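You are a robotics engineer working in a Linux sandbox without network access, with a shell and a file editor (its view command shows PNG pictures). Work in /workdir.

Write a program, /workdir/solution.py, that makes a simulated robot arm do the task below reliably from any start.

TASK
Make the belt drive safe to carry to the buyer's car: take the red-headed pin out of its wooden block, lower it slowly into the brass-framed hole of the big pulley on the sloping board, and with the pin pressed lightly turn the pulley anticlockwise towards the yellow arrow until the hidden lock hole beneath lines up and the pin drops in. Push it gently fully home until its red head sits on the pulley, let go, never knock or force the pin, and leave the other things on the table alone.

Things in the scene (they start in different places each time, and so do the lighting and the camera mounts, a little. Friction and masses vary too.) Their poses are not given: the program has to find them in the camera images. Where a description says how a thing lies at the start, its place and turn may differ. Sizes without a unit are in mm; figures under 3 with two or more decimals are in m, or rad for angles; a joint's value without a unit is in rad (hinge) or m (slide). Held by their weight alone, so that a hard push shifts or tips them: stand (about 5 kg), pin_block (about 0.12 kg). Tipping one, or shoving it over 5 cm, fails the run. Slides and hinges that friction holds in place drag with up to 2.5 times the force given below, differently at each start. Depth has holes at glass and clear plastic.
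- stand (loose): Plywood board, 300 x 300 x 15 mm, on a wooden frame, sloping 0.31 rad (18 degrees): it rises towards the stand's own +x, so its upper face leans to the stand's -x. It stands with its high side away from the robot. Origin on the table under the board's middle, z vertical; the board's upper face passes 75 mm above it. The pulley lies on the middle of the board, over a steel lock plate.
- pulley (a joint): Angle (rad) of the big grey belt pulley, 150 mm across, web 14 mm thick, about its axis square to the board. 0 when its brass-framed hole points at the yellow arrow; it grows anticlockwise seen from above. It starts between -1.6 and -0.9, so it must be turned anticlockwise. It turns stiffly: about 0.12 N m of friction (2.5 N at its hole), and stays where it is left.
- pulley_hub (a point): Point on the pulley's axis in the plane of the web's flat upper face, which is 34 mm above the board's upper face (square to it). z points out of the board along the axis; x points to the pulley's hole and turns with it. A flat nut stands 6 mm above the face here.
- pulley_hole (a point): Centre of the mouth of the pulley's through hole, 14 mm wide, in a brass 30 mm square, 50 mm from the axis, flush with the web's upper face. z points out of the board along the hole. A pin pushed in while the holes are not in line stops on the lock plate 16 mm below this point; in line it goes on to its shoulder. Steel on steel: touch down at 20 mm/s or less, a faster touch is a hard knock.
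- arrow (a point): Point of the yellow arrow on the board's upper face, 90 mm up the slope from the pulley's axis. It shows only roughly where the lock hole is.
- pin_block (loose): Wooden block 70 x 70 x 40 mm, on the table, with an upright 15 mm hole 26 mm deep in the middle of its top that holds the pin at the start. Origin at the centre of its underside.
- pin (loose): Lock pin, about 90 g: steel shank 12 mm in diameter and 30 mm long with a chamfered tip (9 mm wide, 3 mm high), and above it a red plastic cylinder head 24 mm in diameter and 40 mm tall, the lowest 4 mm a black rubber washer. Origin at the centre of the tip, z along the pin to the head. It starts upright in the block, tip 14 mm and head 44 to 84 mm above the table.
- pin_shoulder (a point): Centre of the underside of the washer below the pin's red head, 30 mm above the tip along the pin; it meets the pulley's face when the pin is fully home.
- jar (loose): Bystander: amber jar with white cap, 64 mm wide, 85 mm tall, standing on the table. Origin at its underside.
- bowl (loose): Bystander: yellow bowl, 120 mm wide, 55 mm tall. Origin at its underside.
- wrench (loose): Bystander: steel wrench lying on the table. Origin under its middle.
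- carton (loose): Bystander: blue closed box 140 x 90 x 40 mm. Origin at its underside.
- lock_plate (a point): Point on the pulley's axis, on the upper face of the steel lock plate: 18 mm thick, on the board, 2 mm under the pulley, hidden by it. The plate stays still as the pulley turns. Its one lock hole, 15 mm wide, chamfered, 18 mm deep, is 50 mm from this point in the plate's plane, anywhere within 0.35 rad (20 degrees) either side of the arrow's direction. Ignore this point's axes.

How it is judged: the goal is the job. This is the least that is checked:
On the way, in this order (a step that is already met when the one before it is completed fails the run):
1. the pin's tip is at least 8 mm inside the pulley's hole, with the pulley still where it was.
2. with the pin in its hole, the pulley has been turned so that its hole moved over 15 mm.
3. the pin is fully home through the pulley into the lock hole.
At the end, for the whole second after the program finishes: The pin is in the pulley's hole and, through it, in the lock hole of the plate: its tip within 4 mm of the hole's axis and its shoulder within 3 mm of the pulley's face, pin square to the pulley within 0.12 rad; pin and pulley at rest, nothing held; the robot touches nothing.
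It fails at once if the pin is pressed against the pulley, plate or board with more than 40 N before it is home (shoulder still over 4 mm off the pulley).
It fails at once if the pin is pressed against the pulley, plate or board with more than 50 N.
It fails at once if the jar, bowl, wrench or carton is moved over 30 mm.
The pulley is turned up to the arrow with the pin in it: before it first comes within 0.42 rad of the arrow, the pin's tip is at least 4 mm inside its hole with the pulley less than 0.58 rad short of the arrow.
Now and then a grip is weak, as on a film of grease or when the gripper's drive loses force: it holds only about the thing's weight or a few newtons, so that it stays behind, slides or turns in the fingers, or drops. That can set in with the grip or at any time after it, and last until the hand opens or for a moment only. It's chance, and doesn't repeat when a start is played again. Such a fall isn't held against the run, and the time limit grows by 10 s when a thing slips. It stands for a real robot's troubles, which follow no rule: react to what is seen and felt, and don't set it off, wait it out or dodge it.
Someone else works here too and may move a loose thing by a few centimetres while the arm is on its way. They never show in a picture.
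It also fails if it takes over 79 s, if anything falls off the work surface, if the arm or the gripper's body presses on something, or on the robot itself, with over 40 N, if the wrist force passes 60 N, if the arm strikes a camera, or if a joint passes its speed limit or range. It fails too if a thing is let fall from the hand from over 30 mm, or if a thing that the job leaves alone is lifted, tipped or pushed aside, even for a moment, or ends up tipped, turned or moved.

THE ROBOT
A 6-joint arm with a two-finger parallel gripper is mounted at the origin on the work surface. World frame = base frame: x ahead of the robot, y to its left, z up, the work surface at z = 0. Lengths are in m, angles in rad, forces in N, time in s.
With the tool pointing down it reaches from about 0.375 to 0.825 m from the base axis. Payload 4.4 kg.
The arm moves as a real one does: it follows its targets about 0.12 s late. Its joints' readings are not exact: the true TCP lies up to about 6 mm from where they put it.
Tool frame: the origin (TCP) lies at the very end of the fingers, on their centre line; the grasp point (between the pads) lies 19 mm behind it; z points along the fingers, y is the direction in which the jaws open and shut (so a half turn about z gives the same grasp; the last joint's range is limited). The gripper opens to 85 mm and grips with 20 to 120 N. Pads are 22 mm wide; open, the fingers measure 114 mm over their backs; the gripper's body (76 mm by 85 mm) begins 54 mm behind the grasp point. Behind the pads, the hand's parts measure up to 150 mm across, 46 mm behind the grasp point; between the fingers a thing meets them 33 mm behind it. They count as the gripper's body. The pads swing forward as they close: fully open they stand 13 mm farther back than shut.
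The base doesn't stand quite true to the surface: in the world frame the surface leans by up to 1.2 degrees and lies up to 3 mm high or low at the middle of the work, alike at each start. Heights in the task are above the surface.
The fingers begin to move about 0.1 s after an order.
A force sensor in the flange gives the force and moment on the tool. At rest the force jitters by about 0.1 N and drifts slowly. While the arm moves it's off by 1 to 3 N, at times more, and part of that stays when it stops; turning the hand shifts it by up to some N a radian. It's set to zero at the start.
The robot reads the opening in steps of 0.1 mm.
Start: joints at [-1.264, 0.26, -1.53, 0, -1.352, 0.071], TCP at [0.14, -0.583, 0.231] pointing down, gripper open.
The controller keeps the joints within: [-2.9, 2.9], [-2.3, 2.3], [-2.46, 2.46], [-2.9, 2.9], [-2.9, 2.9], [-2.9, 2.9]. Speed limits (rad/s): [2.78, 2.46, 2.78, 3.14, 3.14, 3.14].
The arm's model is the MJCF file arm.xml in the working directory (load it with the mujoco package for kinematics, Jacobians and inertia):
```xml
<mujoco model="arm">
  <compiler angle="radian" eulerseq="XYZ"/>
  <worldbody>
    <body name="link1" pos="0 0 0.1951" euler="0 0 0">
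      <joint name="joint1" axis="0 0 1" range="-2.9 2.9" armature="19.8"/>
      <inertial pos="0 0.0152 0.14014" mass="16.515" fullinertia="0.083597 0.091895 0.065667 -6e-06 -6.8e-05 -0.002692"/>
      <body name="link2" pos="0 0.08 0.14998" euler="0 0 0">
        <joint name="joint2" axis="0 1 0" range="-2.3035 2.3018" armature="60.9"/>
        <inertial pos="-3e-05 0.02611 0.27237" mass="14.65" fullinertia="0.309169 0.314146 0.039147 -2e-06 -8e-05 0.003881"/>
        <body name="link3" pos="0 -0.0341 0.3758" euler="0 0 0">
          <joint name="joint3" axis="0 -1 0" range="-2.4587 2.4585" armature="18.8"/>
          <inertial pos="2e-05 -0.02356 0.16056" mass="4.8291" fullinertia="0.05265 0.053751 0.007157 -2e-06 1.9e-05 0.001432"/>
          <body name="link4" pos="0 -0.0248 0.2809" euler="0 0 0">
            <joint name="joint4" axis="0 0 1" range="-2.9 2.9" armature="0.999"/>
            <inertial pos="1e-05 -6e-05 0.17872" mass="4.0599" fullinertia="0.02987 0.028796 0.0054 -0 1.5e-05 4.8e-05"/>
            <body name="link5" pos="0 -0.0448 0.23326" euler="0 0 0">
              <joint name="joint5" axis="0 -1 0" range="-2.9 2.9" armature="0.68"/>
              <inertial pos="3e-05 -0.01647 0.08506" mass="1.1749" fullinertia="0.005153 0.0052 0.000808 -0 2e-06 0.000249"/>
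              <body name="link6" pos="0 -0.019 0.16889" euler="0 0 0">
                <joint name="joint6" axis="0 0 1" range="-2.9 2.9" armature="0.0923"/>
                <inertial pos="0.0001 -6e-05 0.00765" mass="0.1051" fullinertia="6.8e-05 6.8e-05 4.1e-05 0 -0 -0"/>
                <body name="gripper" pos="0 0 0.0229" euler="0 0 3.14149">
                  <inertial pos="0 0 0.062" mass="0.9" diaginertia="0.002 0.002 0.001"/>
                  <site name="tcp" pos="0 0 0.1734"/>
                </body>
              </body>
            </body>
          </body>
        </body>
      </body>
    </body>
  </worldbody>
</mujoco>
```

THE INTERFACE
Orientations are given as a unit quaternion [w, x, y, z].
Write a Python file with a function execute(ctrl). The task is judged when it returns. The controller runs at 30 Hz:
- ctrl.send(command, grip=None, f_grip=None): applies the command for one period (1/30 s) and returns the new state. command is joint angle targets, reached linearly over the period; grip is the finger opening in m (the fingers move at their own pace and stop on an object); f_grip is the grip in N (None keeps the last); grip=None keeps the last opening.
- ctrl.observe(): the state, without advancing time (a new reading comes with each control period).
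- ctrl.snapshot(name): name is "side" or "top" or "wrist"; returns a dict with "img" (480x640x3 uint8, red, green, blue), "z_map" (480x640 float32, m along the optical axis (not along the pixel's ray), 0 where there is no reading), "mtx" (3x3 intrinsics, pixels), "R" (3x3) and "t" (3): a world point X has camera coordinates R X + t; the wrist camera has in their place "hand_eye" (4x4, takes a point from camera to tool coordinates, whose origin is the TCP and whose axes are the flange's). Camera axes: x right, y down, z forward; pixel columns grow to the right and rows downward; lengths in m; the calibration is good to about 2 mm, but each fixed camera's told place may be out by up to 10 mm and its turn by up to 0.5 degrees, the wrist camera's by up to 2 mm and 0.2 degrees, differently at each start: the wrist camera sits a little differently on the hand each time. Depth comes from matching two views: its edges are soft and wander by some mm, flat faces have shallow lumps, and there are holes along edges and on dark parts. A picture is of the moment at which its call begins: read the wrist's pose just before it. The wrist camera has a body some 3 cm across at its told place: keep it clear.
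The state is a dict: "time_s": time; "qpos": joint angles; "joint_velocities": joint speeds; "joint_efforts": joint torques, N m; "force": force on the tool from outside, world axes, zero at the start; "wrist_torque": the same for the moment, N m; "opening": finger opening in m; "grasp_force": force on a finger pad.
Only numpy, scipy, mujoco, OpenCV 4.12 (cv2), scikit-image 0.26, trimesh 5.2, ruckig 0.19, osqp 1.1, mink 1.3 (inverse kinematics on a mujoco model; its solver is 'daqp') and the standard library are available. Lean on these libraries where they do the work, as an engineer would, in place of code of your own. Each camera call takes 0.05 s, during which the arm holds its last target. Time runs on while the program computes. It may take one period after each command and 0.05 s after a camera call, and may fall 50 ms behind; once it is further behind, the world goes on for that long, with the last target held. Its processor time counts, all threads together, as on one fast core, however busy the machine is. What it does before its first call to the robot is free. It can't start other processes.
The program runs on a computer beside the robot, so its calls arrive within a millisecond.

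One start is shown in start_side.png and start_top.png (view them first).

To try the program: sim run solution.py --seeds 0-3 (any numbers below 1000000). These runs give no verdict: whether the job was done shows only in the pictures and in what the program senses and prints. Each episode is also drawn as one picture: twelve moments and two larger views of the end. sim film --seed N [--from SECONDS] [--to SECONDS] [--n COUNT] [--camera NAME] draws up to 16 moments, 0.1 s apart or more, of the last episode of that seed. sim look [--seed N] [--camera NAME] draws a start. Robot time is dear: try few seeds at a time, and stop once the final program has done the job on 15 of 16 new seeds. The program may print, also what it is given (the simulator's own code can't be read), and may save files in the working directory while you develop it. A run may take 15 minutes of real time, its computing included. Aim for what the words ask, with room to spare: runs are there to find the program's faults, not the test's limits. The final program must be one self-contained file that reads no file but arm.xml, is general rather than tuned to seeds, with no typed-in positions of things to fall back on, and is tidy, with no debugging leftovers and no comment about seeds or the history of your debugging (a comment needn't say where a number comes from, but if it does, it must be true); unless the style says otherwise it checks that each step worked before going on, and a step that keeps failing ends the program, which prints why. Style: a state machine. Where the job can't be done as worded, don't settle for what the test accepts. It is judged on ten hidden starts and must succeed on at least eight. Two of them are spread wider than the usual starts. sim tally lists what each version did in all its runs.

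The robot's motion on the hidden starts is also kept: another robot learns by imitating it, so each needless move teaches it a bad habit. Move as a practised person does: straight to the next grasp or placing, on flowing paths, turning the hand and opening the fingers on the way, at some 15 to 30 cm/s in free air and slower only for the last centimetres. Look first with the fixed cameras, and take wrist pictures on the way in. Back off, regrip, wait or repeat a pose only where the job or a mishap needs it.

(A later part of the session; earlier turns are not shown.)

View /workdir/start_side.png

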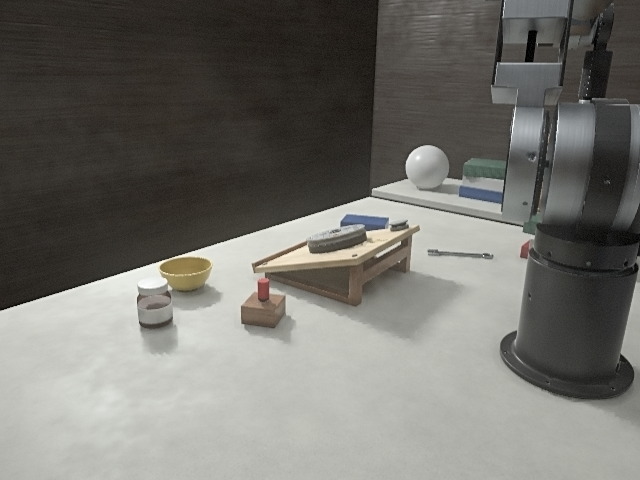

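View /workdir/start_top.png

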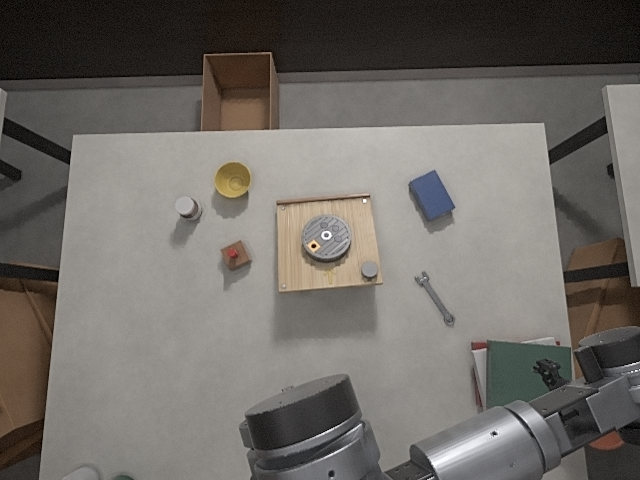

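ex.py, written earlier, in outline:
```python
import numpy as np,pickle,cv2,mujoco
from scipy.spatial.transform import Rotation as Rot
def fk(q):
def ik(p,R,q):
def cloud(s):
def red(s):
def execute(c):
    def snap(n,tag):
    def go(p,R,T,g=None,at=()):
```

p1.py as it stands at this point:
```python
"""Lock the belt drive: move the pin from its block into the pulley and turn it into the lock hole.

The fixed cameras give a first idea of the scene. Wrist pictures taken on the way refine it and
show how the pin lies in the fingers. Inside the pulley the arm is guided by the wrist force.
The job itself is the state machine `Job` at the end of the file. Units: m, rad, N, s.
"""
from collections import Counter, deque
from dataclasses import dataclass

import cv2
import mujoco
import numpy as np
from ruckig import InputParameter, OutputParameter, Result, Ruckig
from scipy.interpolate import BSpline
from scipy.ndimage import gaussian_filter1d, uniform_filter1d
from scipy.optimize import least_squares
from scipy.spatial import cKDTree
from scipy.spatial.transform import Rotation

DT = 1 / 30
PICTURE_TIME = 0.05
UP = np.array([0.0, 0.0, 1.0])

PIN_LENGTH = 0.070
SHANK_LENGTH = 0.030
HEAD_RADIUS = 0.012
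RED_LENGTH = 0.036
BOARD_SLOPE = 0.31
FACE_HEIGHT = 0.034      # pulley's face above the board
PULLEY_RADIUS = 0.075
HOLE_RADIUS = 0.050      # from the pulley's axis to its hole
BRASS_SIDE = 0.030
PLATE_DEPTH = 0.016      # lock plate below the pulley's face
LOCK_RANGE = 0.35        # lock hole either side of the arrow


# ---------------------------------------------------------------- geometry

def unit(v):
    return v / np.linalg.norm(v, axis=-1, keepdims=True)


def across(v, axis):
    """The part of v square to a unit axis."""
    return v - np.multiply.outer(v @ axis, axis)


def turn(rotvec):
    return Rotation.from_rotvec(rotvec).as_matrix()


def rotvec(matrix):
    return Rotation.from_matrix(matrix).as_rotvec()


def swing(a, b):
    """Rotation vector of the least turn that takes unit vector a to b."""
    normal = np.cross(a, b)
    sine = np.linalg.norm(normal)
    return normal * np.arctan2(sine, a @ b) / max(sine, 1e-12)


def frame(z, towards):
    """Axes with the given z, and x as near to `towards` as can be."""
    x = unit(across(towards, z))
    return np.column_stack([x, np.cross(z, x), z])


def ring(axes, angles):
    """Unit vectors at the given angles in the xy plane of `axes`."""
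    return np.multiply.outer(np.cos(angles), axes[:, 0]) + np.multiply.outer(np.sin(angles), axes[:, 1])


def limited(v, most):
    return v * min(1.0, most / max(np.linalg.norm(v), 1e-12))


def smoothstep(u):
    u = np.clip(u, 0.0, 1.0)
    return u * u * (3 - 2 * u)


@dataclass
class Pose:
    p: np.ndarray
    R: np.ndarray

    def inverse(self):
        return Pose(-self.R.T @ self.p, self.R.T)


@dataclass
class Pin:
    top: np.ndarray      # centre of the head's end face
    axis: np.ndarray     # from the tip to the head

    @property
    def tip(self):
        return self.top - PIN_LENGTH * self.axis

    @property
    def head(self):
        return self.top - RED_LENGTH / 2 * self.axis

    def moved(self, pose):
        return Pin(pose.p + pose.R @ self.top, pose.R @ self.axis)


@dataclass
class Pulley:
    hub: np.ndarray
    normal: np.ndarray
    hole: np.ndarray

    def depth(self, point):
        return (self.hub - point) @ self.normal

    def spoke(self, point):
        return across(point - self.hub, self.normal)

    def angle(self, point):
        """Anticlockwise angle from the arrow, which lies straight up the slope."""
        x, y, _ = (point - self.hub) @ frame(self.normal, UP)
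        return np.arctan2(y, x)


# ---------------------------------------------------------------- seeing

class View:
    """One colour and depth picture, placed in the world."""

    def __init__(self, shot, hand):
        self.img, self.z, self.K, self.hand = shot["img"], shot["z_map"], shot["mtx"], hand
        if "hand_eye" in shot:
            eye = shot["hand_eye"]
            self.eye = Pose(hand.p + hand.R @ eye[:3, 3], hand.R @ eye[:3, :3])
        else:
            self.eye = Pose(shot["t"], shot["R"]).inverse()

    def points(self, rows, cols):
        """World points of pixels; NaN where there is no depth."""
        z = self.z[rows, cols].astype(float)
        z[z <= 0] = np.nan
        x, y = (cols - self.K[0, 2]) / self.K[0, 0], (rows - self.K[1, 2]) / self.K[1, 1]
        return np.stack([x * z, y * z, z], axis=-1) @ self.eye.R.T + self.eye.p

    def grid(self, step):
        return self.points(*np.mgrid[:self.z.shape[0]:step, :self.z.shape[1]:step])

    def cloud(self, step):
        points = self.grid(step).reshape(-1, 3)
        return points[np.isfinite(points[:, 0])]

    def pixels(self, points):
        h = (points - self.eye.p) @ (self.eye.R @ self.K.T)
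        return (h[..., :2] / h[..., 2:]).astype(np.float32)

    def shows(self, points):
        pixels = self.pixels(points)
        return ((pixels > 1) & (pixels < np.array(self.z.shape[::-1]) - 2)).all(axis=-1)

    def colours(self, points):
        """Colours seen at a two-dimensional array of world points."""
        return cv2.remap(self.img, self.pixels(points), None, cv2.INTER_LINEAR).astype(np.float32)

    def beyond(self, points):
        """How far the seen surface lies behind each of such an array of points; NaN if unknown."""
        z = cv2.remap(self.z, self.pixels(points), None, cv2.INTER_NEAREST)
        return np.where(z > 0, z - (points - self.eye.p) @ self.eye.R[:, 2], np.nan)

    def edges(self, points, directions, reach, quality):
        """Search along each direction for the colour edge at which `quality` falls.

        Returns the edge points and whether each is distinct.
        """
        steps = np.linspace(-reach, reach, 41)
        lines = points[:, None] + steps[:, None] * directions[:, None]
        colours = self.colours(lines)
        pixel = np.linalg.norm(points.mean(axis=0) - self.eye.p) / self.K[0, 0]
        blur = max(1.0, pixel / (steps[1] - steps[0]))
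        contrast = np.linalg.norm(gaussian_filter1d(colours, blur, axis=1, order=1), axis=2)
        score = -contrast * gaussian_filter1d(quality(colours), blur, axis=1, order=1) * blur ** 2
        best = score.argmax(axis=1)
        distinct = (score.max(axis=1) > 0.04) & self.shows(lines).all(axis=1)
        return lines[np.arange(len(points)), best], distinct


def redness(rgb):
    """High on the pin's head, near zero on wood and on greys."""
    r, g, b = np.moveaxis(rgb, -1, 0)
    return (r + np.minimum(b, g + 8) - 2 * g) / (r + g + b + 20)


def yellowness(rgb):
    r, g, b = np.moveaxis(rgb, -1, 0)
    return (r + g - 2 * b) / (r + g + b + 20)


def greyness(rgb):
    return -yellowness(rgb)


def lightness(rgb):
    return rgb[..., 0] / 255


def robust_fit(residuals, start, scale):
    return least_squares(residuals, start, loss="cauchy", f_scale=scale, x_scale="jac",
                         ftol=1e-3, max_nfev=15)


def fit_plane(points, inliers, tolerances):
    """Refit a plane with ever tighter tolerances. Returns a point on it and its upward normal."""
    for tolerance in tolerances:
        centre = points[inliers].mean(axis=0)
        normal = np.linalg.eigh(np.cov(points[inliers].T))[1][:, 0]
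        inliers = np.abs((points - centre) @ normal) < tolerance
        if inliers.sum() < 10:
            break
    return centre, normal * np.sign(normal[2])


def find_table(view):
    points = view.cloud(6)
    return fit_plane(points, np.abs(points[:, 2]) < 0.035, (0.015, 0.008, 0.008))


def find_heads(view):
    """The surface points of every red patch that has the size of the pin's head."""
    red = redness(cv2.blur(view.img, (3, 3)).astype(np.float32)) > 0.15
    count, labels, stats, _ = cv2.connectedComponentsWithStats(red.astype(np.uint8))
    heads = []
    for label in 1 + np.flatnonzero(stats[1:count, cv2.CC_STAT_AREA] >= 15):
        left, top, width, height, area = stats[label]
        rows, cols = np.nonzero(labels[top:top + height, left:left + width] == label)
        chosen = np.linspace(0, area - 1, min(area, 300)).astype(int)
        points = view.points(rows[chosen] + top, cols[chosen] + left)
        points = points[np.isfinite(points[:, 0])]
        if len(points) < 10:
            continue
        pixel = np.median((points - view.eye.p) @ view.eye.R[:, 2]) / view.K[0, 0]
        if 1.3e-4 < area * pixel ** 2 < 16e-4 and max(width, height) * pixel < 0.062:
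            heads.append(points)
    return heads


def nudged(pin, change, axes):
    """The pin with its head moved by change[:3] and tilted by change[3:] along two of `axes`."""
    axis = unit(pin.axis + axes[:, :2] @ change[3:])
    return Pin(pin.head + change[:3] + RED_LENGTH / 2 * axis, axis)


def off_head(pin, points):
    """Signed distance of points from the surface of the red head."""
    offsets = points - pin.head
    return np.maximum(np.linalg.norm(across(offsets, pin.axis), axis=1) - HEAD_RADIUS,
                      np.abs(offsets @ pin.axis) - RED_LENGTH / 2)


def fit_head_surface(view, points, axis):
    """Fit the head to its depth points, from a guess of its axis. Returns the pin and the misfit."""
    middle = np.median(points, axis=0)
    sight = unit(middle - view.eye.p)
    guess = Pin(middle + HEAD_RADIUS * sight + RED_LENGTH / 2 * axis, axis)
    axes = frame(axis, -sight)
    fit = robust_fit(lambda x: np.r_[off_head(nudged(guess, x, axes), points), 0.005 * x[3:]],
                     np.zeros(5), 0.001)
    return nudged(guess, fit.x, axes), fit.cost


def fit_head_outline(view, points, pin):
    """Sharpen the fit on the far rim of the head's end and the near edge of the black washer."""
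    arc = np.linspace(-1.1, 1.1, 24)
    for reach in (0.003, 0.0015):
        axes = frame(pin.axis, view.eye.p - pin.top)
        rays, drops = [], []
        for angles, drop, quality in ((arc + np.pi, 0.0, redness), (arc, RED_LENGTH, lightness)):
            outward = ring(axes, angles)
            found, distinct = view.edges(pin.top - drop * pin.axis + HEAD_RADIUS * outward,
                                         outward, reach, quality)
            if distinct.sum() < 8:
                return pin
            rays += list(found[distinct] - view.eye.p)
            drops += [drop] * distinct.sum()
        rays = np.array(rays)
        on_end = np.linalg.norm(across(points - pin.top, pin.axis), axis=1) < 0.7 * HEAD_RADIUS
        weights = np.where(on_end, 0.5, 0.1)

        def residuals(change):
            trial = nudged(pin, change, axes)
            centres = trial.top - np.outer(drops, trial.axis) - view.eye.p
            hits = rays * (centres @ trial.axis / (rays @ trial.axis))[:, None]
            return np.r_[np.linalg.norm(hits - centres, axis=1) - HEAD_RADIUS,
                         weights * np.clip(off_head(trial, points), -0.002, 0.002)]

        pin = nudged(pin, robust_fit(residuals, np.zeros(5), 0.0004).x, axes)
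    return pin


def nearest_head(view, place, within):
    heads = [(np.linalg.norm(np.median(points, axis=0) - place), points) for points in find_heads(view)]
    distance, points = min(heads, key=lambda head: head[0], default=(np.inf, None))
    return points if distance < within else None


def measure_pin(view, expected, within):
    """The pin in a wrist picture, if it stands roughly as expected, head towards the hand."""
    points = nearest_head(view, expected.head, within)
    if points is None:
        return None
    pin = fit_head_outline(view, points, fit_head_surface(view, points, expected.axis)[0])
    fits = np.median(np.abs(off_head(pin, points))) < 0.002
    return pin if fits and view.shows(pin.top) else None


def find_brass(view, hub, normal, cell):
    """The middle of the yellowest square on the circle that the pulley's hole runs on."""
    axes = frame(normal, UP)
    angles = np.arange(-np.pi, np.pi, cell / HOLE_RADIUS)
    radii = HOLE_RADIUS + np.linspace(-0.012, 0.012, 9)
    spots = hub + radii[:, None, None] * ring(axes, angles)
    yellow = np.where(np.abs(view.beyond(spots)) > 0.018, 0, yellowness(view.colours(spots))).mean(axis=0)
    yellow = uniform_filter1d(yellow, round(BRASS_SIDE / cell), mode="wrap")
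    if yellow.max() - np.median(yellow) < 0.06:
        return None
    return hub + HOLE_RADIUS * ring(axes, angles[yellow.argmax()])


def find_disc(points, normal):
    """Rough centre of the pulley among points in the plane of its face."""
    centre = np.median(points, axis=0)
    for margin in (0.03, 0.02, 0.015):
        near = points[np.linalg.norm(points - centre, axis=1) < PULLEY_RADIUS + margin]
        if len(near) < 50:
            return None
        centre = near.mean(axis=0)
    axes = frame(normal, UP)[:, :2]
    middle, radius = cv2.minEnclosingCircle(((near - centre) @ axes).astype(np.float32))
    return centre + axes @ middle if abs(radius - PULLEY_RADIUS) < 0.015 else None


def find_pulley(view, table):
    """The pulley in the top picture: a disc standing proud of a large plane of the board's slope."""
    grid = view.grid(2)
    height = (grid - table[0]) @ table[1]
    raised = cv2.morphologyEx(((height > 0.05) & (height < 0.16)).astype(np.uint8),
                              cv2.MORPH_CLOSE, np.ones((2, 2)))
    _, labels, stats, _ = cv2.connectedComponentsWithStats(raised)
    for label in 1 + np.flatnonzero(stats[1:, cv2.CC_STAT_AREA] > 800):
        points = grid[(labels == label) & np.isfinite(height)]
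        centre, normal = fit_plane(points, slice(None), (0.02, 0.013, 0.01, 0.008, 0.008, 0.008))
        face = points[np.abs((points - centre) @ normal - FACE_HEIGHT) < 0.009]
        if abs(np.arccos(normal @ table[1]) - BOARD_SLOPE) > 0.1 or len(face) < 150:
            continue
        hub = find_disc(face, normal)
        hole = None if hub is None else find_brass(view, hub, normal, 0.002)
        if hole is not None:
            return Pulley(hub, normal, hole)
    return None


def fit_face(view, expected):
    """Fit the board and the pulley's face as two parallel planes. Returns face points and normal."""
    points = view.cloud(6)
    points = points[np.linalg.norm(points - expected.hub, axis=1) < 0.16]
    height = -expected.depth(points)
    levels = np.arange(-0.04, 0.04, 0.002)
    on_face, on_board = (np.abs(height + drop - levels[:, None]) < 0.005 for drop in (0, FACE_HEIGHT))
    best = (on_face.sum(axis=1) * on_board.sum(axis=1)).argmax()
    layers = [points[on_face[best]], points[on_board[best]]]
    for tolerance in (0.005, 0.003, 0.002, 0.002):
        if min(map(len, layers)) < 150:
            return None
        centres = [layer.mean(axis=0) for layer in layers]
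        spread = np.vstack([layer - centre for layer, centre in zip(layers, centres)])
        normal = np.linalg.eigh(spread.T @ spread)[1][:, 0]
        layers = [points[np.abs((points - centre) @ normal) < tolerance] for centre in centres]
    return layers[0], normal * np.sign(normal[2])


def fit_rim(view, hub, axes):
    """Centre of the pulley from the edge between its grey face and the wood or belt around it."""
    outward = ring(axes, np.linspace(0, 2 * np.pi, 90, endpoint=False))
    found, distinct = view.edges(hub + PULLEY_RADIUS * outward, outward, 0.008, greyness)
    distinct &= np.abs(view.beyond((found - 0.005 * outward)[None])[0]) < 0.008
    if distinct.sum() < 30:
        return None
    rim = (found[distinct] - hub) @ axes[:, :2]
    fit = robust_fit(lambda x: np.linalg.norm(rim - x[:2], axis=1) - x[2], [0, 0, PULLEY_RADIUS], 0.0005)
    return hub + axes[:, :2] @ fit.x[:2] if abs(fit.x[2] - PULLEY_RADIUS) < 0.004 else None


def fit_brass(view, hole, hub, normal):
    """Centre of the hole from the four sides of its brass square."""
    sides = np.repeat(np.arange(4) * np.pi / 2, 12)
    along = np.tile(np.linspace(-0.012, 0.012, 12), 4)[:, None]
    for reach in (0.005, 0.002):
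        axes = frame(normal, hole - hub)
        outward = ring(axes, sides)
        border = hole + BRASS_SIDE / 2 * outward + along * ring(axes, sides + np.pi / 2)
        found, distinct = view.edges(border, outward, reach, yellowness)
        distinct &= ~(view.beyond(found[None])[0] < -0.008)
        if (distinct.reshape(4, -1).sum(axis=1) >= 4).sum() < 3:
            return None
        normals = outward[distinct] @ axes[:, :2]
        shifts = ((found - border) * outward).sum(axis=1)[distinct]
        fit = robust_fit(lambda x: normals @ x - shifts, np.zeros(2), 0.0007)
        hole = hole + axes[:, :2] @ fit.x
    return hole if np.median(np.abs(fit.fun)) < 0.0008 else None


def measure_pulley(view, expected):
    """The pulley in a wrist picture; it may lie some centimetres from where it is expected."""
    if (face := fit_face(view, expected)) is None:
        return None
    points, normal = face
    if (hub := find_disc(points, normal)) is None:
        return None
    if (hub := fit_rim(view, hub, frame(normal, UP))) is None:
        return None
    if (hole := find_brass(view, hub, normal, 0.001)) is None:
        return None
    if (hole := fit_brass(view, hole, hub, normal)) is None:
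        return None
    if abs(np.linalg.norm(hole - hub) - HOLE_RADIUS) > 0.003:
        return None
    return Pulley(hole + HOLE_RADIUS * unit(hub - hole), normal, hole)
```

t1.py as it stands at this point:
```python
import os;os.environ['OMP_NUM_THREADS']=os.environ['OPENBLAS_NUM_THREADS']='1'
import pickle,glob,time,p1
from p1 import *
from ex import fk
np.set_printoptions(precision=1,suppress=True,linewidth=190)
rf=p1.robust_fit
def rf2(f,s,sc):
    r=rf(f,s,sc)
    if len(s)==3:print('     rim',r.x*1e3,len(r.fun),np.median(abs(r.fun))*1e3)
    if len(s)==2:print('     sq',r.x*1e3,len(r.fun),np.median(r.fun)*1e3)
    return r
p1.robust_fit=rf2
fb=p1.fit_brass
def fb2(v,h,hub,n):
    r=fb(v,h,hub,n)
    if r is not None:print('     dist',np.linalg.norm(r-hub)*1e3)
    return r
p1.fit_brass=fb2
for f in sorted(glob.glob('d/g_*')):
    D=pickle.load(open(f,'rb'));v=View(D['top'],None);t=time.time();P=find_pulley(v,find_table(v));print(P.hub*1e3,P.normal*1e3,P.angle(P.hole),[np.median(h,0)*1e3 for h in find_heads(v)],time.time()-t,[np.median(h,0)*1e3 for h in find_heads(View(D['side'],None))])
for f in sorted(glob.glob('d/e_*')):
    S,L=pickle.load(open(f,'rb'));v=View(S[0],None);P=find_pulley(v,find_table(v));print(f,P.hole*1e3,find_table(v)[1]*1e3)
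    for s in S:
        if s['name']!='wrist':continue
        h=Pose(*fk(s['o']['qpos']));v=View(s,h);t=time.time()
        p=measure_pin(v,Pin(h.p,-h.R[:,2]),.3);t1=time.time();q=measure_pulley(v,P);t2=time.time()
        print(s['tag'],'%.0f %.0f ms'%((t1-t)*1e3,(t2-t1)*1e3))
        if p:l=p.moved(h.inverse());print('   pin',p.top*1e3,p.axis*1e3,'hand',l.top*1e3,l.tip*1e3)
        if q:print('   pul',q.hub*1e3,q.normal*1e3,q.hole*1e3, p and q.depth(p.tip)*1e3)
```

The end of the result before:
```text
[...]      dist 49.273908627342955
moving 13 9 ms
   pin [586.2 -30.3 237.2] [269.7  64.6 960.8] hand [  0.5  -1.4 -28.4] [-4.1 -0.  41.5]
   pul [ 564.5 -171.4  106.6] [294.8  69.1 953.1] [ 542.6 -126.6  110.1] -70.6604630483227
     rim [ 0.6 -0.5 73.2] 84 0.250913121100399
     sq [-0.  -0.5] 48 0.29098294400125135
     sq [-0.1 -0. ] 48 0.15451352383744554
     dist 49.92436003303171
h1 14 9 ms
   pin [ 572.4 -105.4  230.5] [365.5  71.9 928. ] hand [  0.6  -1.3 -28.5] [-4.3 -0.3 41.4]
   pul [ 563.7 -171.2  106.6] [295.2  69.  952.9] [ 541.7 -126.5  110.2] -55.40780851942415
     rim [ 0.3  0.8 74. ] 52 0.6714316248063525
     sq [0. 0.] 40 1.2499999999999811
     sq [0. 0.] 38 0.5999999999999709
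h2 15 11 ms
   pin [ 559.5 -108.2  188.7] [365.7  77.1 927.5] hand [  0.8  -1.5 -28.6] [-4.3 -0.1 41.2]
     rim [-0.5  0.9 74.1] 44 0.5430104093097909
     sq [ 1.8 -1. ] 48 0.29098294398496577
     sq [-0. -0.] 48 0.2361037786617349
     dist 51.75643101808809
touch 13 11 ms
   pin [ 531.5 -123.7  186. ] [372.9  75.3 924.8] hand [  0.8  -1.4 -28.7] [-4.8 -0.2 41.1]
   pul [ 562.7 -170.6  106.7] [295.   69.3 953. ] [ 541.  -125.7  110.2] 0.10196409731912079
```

```bash
cd /workdir; cat > t2.py <<'E'
import pickle,glob,time,p1
from p1 import *
from ex import fk
rows=[]
for f in sorted(glob.glob('d/e_*')):
    S,L=pickle.load(open(f,'rb'));r=[]
    for s in S:
        if s['tag'] not in('pin3','lifted','h1'):continue
        h=Pose(*fk(s['o']['qpos']));v=View(s,h)
        p=measure_pin(v,Pin(h.p,-h.R[:,2]),.3)
        im=cv2.resize(s['img'][265:425,335:445,::-1],None,fx=6,fy=6,interpolation=cv2.INTER_CUBIC)
        for pp,col in((p,(0,255,0)),(Pin(p.top,-h.R[:,2]),(255,255,0))):
          for dr,ra in((0,.012),(.036,.012),(.04,.012),(.067,.006)):
            for u in v.pixels(pp.top-dr*pp.axis+ra*ring(frame(pp.axis,h.R[:,0]),np.linspace(-3.14,3.14,40) if dr==0 else np.linspace(-1.7,1.3,15))):
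                cv2.circle(im,tuple(((u-[335,265]+.5)*6).astype(int)),2,col,-1)
        r.append(im)
        P=(v.cloud(1)-h.p)@h.R;P=P[(abs(P[:,1])<.002)&(abs(P[:,0])<.02)]
        print([round(np.median(P[abs(P[:,2]-z/1e3)<.001,0])*1e3,1) for z in range(-26,14,3)],[round(np.median(P[(abs(P[:,0]-x/1e3)<.001)&(P[:,2]<0),2])*1e3,1) for x in range(-9,12,3)])
    rows.append(np.hstack(r))
cv2.imwrite('a.png',np.vstack(rows))
E
python3 t2.py 2>/dev/null | sed 's/np.float64//g'
```

View /workdir/a.png

```text
[(10.0), (10.2), (10.2), (10.3), (10.4), (10.4), (10.2), (10.2), (10.1), (10.1), (10.2), (10.0), (9.9), (11.8)] [(-28.9), (-29.0), (-29.1), (-29.0), (-29.1), (-29.2), (-26.8)]
[(10.3), (10.5), (10.6), (10.5), (10.3), (10.2), (10.1), (9.9), (9.8), (9.8), (10.0), (10.1), (9.6), (9.2)] [(-28.7), (-28.8), (-28.8), (-28.7), (-28.9), (-28.9), (-22.2)]
[(10.1), (10.3), (10.2), (10.2), (10.4), (10.4), (10.2), (10.2), (10.1), (10.0), (10.0), (10.0), (9.4), (8.8)] [(-28.6), (-28.7), (-28.7), (-28.7), (-28.9), (-29.0), (-27.2)]
[(10.2), (10.5), (10.7), (10.8), (10.7), (10.6), (10.6), (10.6), (10.4), (10.5), (10.3), (10.4), (10.4), (10.3)] [(-28.6), (-28.5), (-28.4), (-28.8), (-28.8), (-28.7), (-29.2)]
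[(10.5), (10.7), (10.9), (10.8), (10.8), (10.8), (11.0), (11.0), (10.8), (10.7), (10.5), (10.2), (9.8), (9.2)] [(-28.3), (-28.3), (-28.4), (-28.5), (-28.4), (-28.7), (-28.8)]
[(10.0), (10.4), (10.4), (10.6), (10.3), (10.2), (10.7), (10.8), (10.7), (10.6), (10.6), (10.7), (10.1), (9.5)] [(-28.3), (-28.3), (-28.2), (-28.4), (-28.5), (-28.5), (-28.2)]
```

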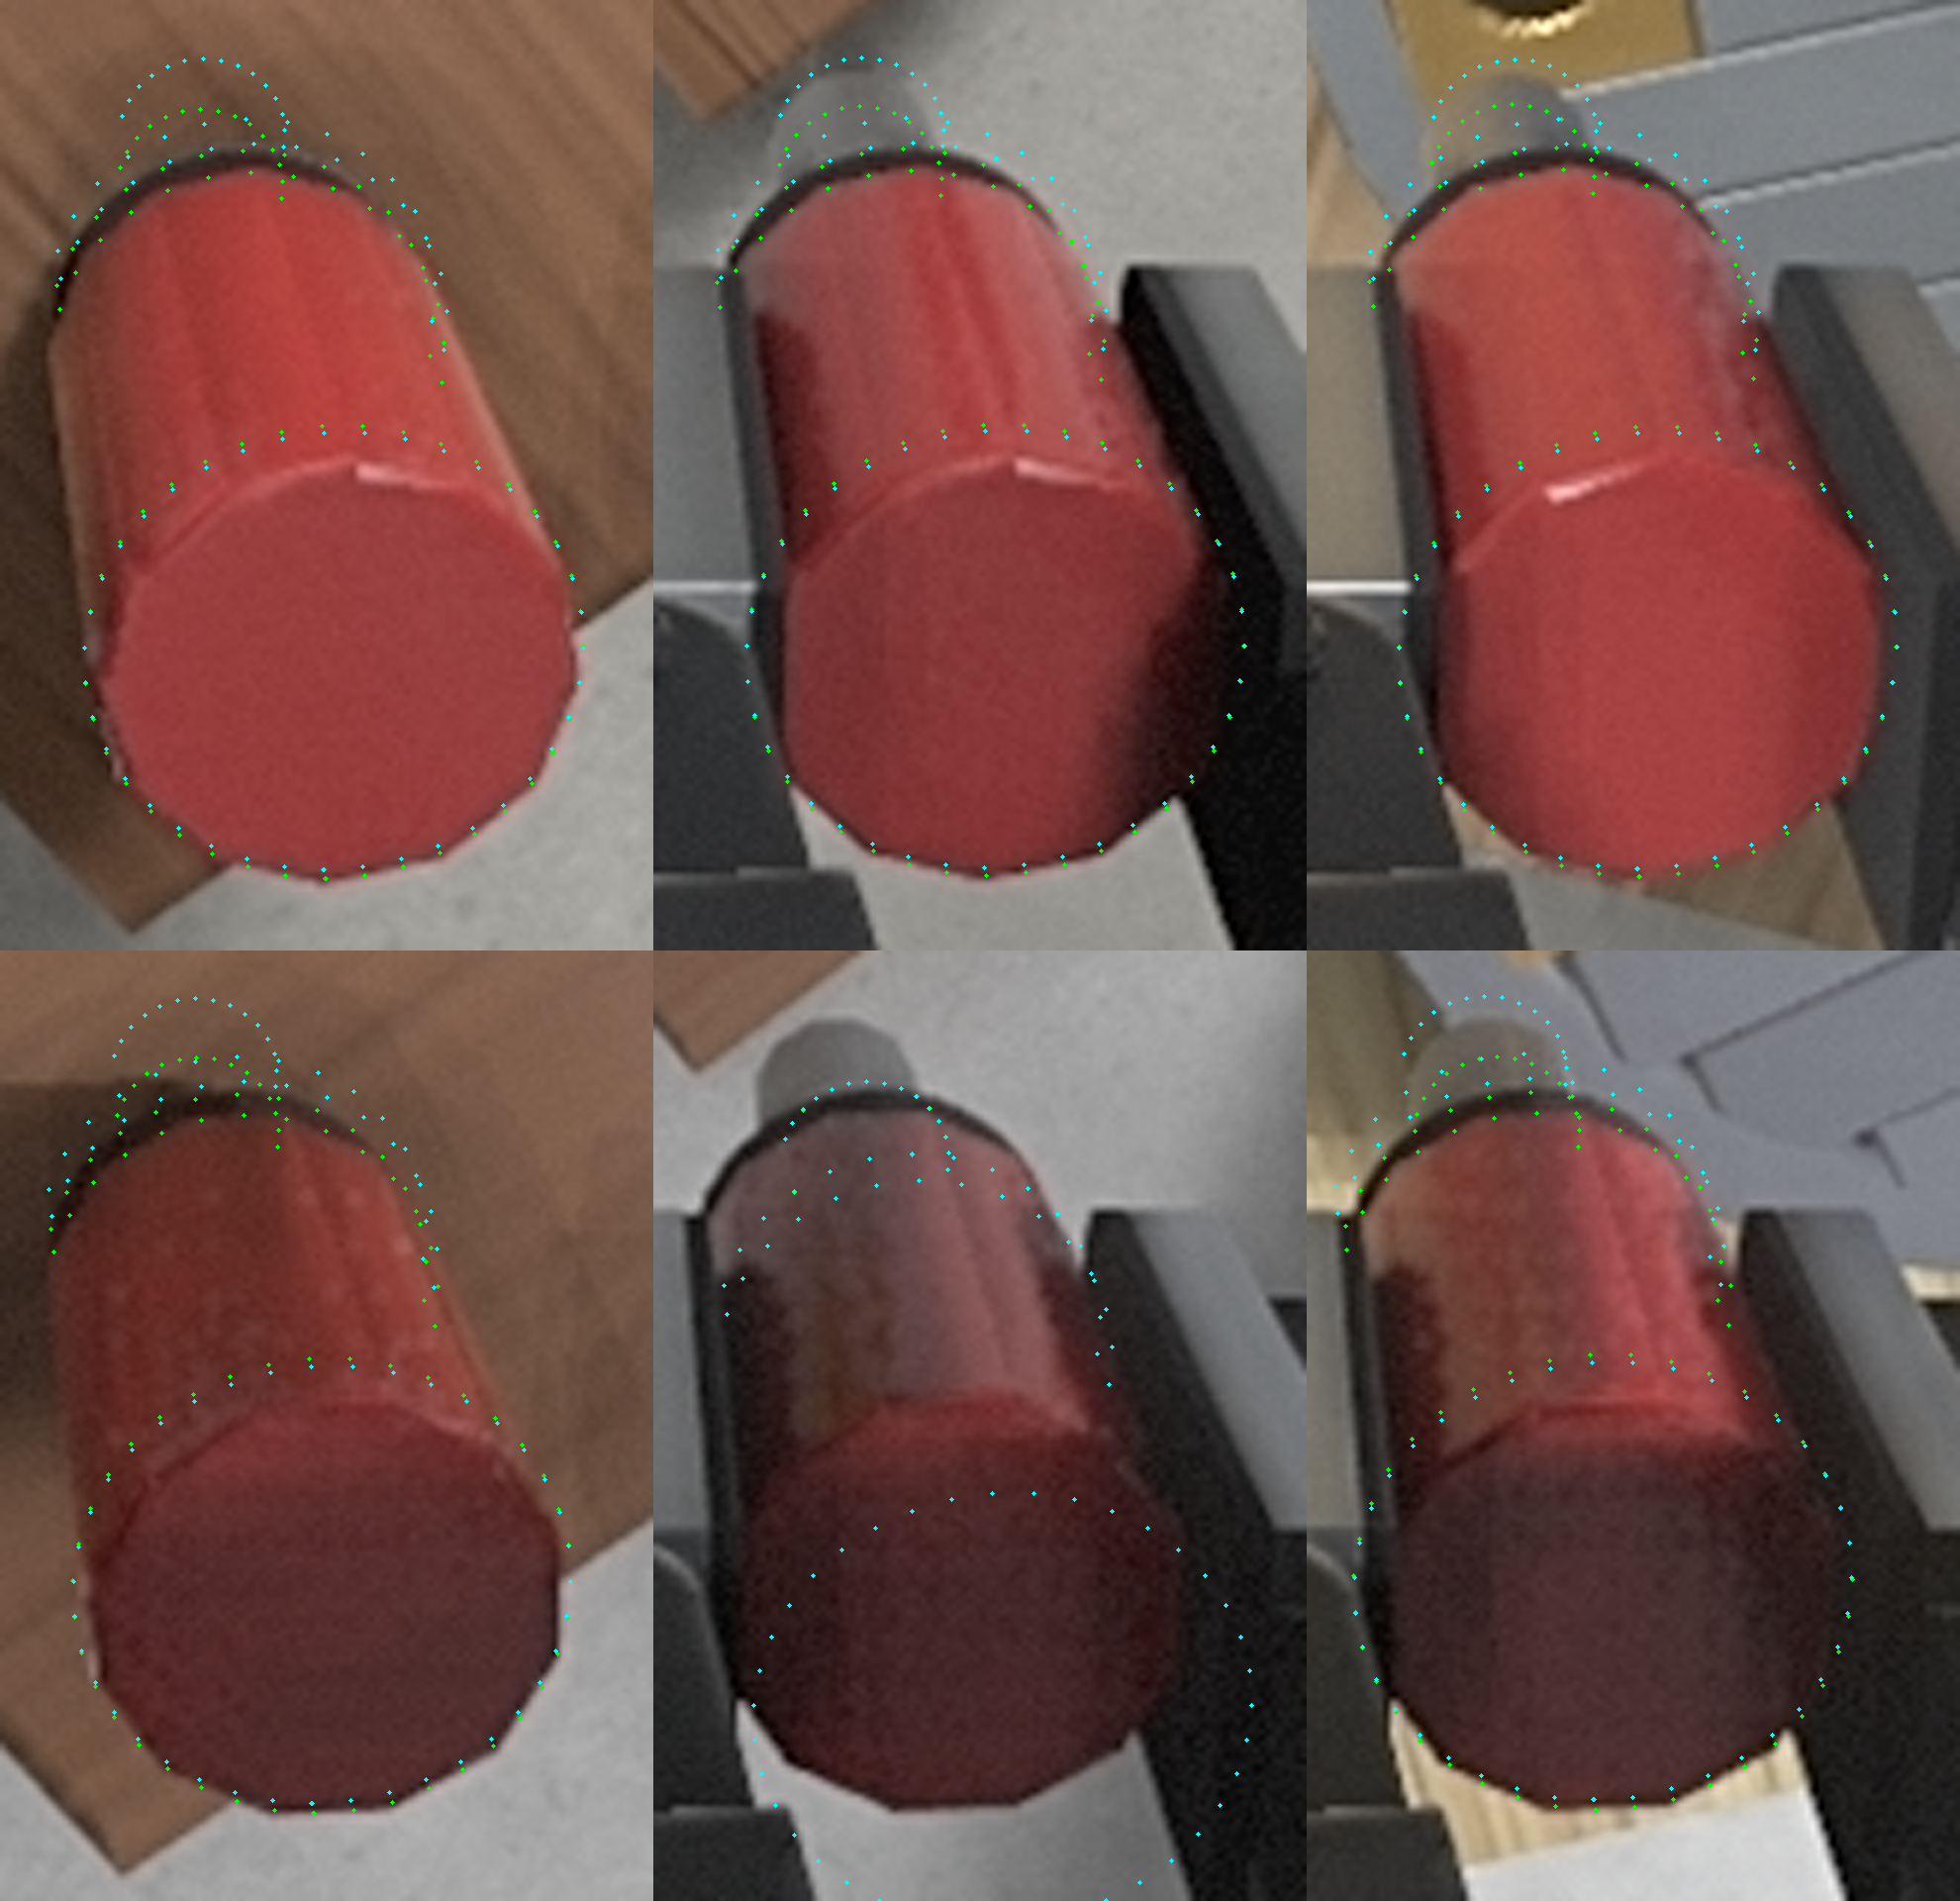

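```bash
cd /workdir; python3 - <<'E'
s=open('p1.py').read()
s=s.replace("HEAD_RADIUS = 0.012\n","HEAD_RADIUS = 0.0112     # mean radius of the faceted head as the wrist camera sees it\n")
s=s.replace('''def robust_fit(residuals, start, scale):
    return least_squares(residuals, start, loss="cauchy", f_scale=scale, x_scale="jac",
                         ftol=1e-3, max_nfev=15)
''','''def robust_fit(residuals, start, scale, step=0.002):
    return least_squares(residuals, start, loss="cauchy", f_scale=scale, x_scale=step,
                         ftol=1e-3, gtol=None, max_nfev=25)
''')
s=s.replace("np.zeros(5), 0.001)","np.zeros(5), 0.001, PIN_FIT_STEP)").replace("np.zeros(5), 0.0004)","np.zeros(5), 0.0004, PIN_FIT_STEP)")
s=s.replace("def nudged(","PIN_FIT_STEP = [0.002, 0.002, 0.002, 0.1, 0.1]\n\n\ndef nudged(")
a=s.index("def fit_head_surface");b=s.index("def fit_head_outline")
s=s[:a]+'''def guess_pin(view, points, axis):
    middle = np.median(points, axis=0)
    return Pin(middle + HEAD_RADIUS * unit(middle - view.eye.p) + RED_LENGTH / 2 * axis, axis)


def fit_head_surface(view, points, guess):
    """Fit the head to its depth points."""
    axes = frame(guess.axis, view.eye.p - guess.top)
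    fit = robust_fit(lambda x: np.r_[off_head(nudged(guess, x, axes), points), 0.005 * x[3:]],
                     np.zeros(5), 0.001, PIN_FIT_STEP)
    return nudged(guess, fit.x, axes)


def flank_points(view, pin):
    """Depth points on the near side of the head, whose gloss can hide its colour."""
    outward = ring(frame(pin.axis, view.eye.p - pin.top), np.linspace(-0.7, 0.7, 10))
    spots = pin.top - np.linspace(0.004, 0.028, 12)[:, None, None] * pin.axis + HEAD_RADIUS * outward
    cols, rows = np.rint(view.pixels(spots[view.shows(spots)])).astype(int).T
    points = view.points(rows, cols)
    return points[np.abs(off_head(pin, points)) < 0.006]


'''+s[b:]
s=s.replace('''    pin = fit_head_outline(view, points, fit_head_surface(view, points, expected.axis)[0])
''','''    pin = fit_head_surface(view, points, guess_pin(view, points, expected.axis))
    points = np.vstack([points, flank_points(view, pin)])
    pin = fit_head_outline(view, points, fit_head_surface(view, points, pin))
''')
open('p1.py','w').write(s)
E
sed -i 's/def rf2(f,s,sc)/def rf2(f,s,*sc)/;s/rf(f,s,sc)/rf(f,s,*sc)/' t1.py; python3 t1.py | tail -n +5;  sed -i 's/,.012)/,.0112)/g' t2.py; python3 t2.py >/dev/null 2>&1
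```

View /workdir/a.png

```text
d/e_79096.pkl [538.5 -81.6 116.8] [  9.8 -12.7 999.9]
     rim [-0.5  0.3 73.8] 88 0.25577907767969366
     sq [-0.6 -0.3] 48 0.04455054898086443
     sq [-0. -0.] 48 0.028533883672957953
     dist 49.389195205156476
over 2 14 ms
   pul [ 548.3 -132.4  106.8] [292.7 -99.3 951. ] [536.9 -84.5 115.3] None
moving 3 2 ms
moving 17 1 ms
   pin [490.1 375.4  90.8] [ -2.6 -15.7 999.9] hand [  18.3 -154.6   94.2] [  18.9 -155.7  164.2]
pin 17 1 ms
   pin [490.7 376.   90.1] [-10.7  -5.2 999.9] hand [-0.2 -2.  62.9] [  0.8  -2.2 132.9]
pin2 16 1 ms
   pin [490.8 375.7  90.1] [ -5.9 -21.1 999.8] hand [-0.1  0.2 11.2] [ 1.1 -1.2 81.2]
pin3 14 1 ms
   pin [490.9 375.7  90. ] [  0.1 -22.3 999.8] hand [ -1.4   0.8 -29.1] [-0.8 -0.7 40.9]
held 14 1 ms
   pin [491.  375.5  90. ] [ -6.6  -8.  999.9] hand [ -1.4   1.  -28.9] [-0.7  0.6 41.1]
lifted 15 1 ms
   pin [491.3 375.6 248.1] [ -4.7 -16.9 999.8] hand [ -1.4   1.1 -28.9] [-0.7  0.1 41.1]
moving 15 3 ms
   pin [555.3  49.5 252.8] [189.2 -84.1 978.3] hand [ -1.6   1.3 -28.8] [-0.5 -0.1 41.2]
     rim [-0.  -0.2 74.1] 70 0.2760440401668521
     sq [-0.5 -1.3] 47 0.002391558059884353
     sq [-0. -0.] 44 0.037785071960088734
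     dist 49.432786705597735
h1 15 10 ms
   pin [586.6 -90.4 246.5] [ 280.9 -122.8  951.8] hand [ -1.6   1.2 -28.8] [-0.5  0.  41.2]
   pul [ 548.7 -132.3  106. ] [ 292.4 -101.7  950.9] [537.7 -84.3 114.5] -70.43939302724124
     rim [ 0.3 -0.9 74.1] 56 0.4151291677700203
     sq [-0.6  1.4] 34 -0.010127298096975292
     sq [0.  0.1] 33 -0.00240278501814198
     dist 49.38154724577877
h2 14 10 ms
   pin [574.3 -86.9 204.1] [ 281.4 -121.3  951.9] hand [ -1.5   1.2 -28.8] [-0.6  0.1 41.2]
   pul [ 548.7 -132.2  106.2] [ 293.  -101.   950.8] [537.6 -84.2 114.7] -26.03194081313002
     rim [-0.2 -0.9 73.8] 41 0.23277445317383683
     sq [-0.6 -1.2] 46 -0.18695310774380522
     sq [-0. -0.] 48 -0.10000000000001479
     dist 49.438030783892174
touch 15 12 ms
   pin [538.5 -83.9 188.1] [ 289.6 -118.4  949.8] hand [ -1.3   1.1 -29. ] [-1.   0.1 40.9]
   pul [ 548.6 -132.1  106.4] [ 292.8 -100.6  950.8] [537.3 -84.2 114.9] 0.08550454592554826
d/e_86915.pkl [ 536.5 -113.9   95.6] [  7.1 -19.8 999.8]
     rim [-0.4  0.2 73.3] 89 0.22942360582006716
     sq [-0.3 -0.3] 48 0.07875677580730937
     sq [-0.1  0.1] 48 0.13925845344557894
     dist 49.61297507091998
over 3 11 ms
   pul [ 563.2 -172.5  107.4] [295.1  71.2 952.8] [ 541.5 -127.6  110.8] None
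     rim [ 0.6  1.5 73.3] 48 0.2620025499779771
     sq [-0.7 -1. ] 48 0.21980452606510434
     sq [-0.1  0. ] 48 0.17313878156327459
     dist 49.280526062430056
moving 17 15 ms
   pin [614.2 142.2  87.7] [-18.9  -8.  999.8] hand [  36.  -176.9  128.7] [  37.  -177.5  198.7]
   pul [ 564.6 -171.5  107.2] [294.8  71.2 952.9] [ 542.7 -126.7  110.6] 47.81399708248991
moving 20 1 ms
   pin [615.7 143.   87.6] [ 19.1  -7.3 999.8] hand [ 36.2 -80.6  92.9] [ 35.5 -81.3 162.9]
pin 15 1 ms
   pin [616.2 143.3  87. ] [ 11.7 -19.6 999.7] hand [ 7.1 13.7 66.1] [  6.6  12.2 136.1]
pin2 18 1 ms
   pin [615.9 143.2  86.9] [ -0.9 -20.9 999.8] hand [ 0.1  0.4 12.1] [ 0.7 -1.1 82.1]
pin3 19 1 ms
   pin [616.  143.6  86.6] [  3.5 -12.5 999.9] hand [ -0.8   0.2 -28.6] [-0.9 -0.7 41.4]
held 17 1 ms
   pin [615.9 145.   86.5] [   0.1    5.8 1000. ] hand [ -0.8  -1.2 -28.4] [-0.8 -0.8 41.6]
lifted 18 1 ms
   pin [616.2 144.8 244.6] [  -0.2   -3.5 1000. ] hand [ -0.8  -0.9 -28.4] [-0.7 -1.2 41.6]
     rim [ 0.4  1.2 73.4] 56 0.1626705593201494
     sq [-0.6 -0.7] 48 0.17237504128184725
     sq [-0.1  0. ] 48 0.2072779795305104
     dist 49.273754468536566
moving 17 12 ms
   pin [584.9 -30.7 237.5] [204.6  48.4 977.6] hand [ -0.8  -1.1 -28.4] [-0.7 -0.8 41.6]
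   pul [ 564.5 -171.4  106.6] [294.8  69.1 953.1] [ 542.6 -126.6  110.1] -70.86642912577975
     rim [ 0.6 -0.5 73.2] 84 0.25097680821253854
     sq [-0.  -0.5] 48 0.2909829440012363
     sq [-0.1 -0. ] 48 0.15451352383740732
     dist 49.92450875691567
h1 17 10 ms
   pin [ 571.1 -105.7  230.9] [299.6  61.7 952.1] hand [ -0.7  -1.1 -28.4] [-0.8 -0.8 41.6]
   pul [ 563.7 -171.2  106.6] [295.2  69.  952.9] [ 541.7 -126.5  110.2] -55.14589323475727
     rim [ 0.  -0.5 73.2] 52 0.18982372899963712
     sq [ 1.1 -0.5] 39 0.19119822878460221
     sq [-0.  -0.1] 38 0.1524891603763469
     dist 51.02059583097205
h2 16 12 ms
   pin [ 558.3 -108.6  189.2] [299.9  62.6 951.9] hand [ -0.5  -1.2 -28.7] [-0.7 -0.8 41.3]
   pul [ 563.  -170.3  106.5] [295.2  68.9 953. ] [ 541.1 -125.5  110.1] -11.675468280312142
     rim [-0.2 -0.3 73.1] 44 0.2549278521956286
     sq [ 0.5 -0.9] 48 0.2515144606556537
     sq [-0.1 -0. ] 48 0.30353151930871
     dist 50.45200879172603
touch 17 14 ms
   pin [ 530.2 -123.9  186.4] [307.5  65.4 949.3] hand [ -0.5  -1.2 -28.7] [-1.2 -0.7 41.3]
   pul [ 562.7 -170.6  106.7] [295.   69.3 953. ] [ 541.  -125.7  110.2] 0.34371204935407845
```

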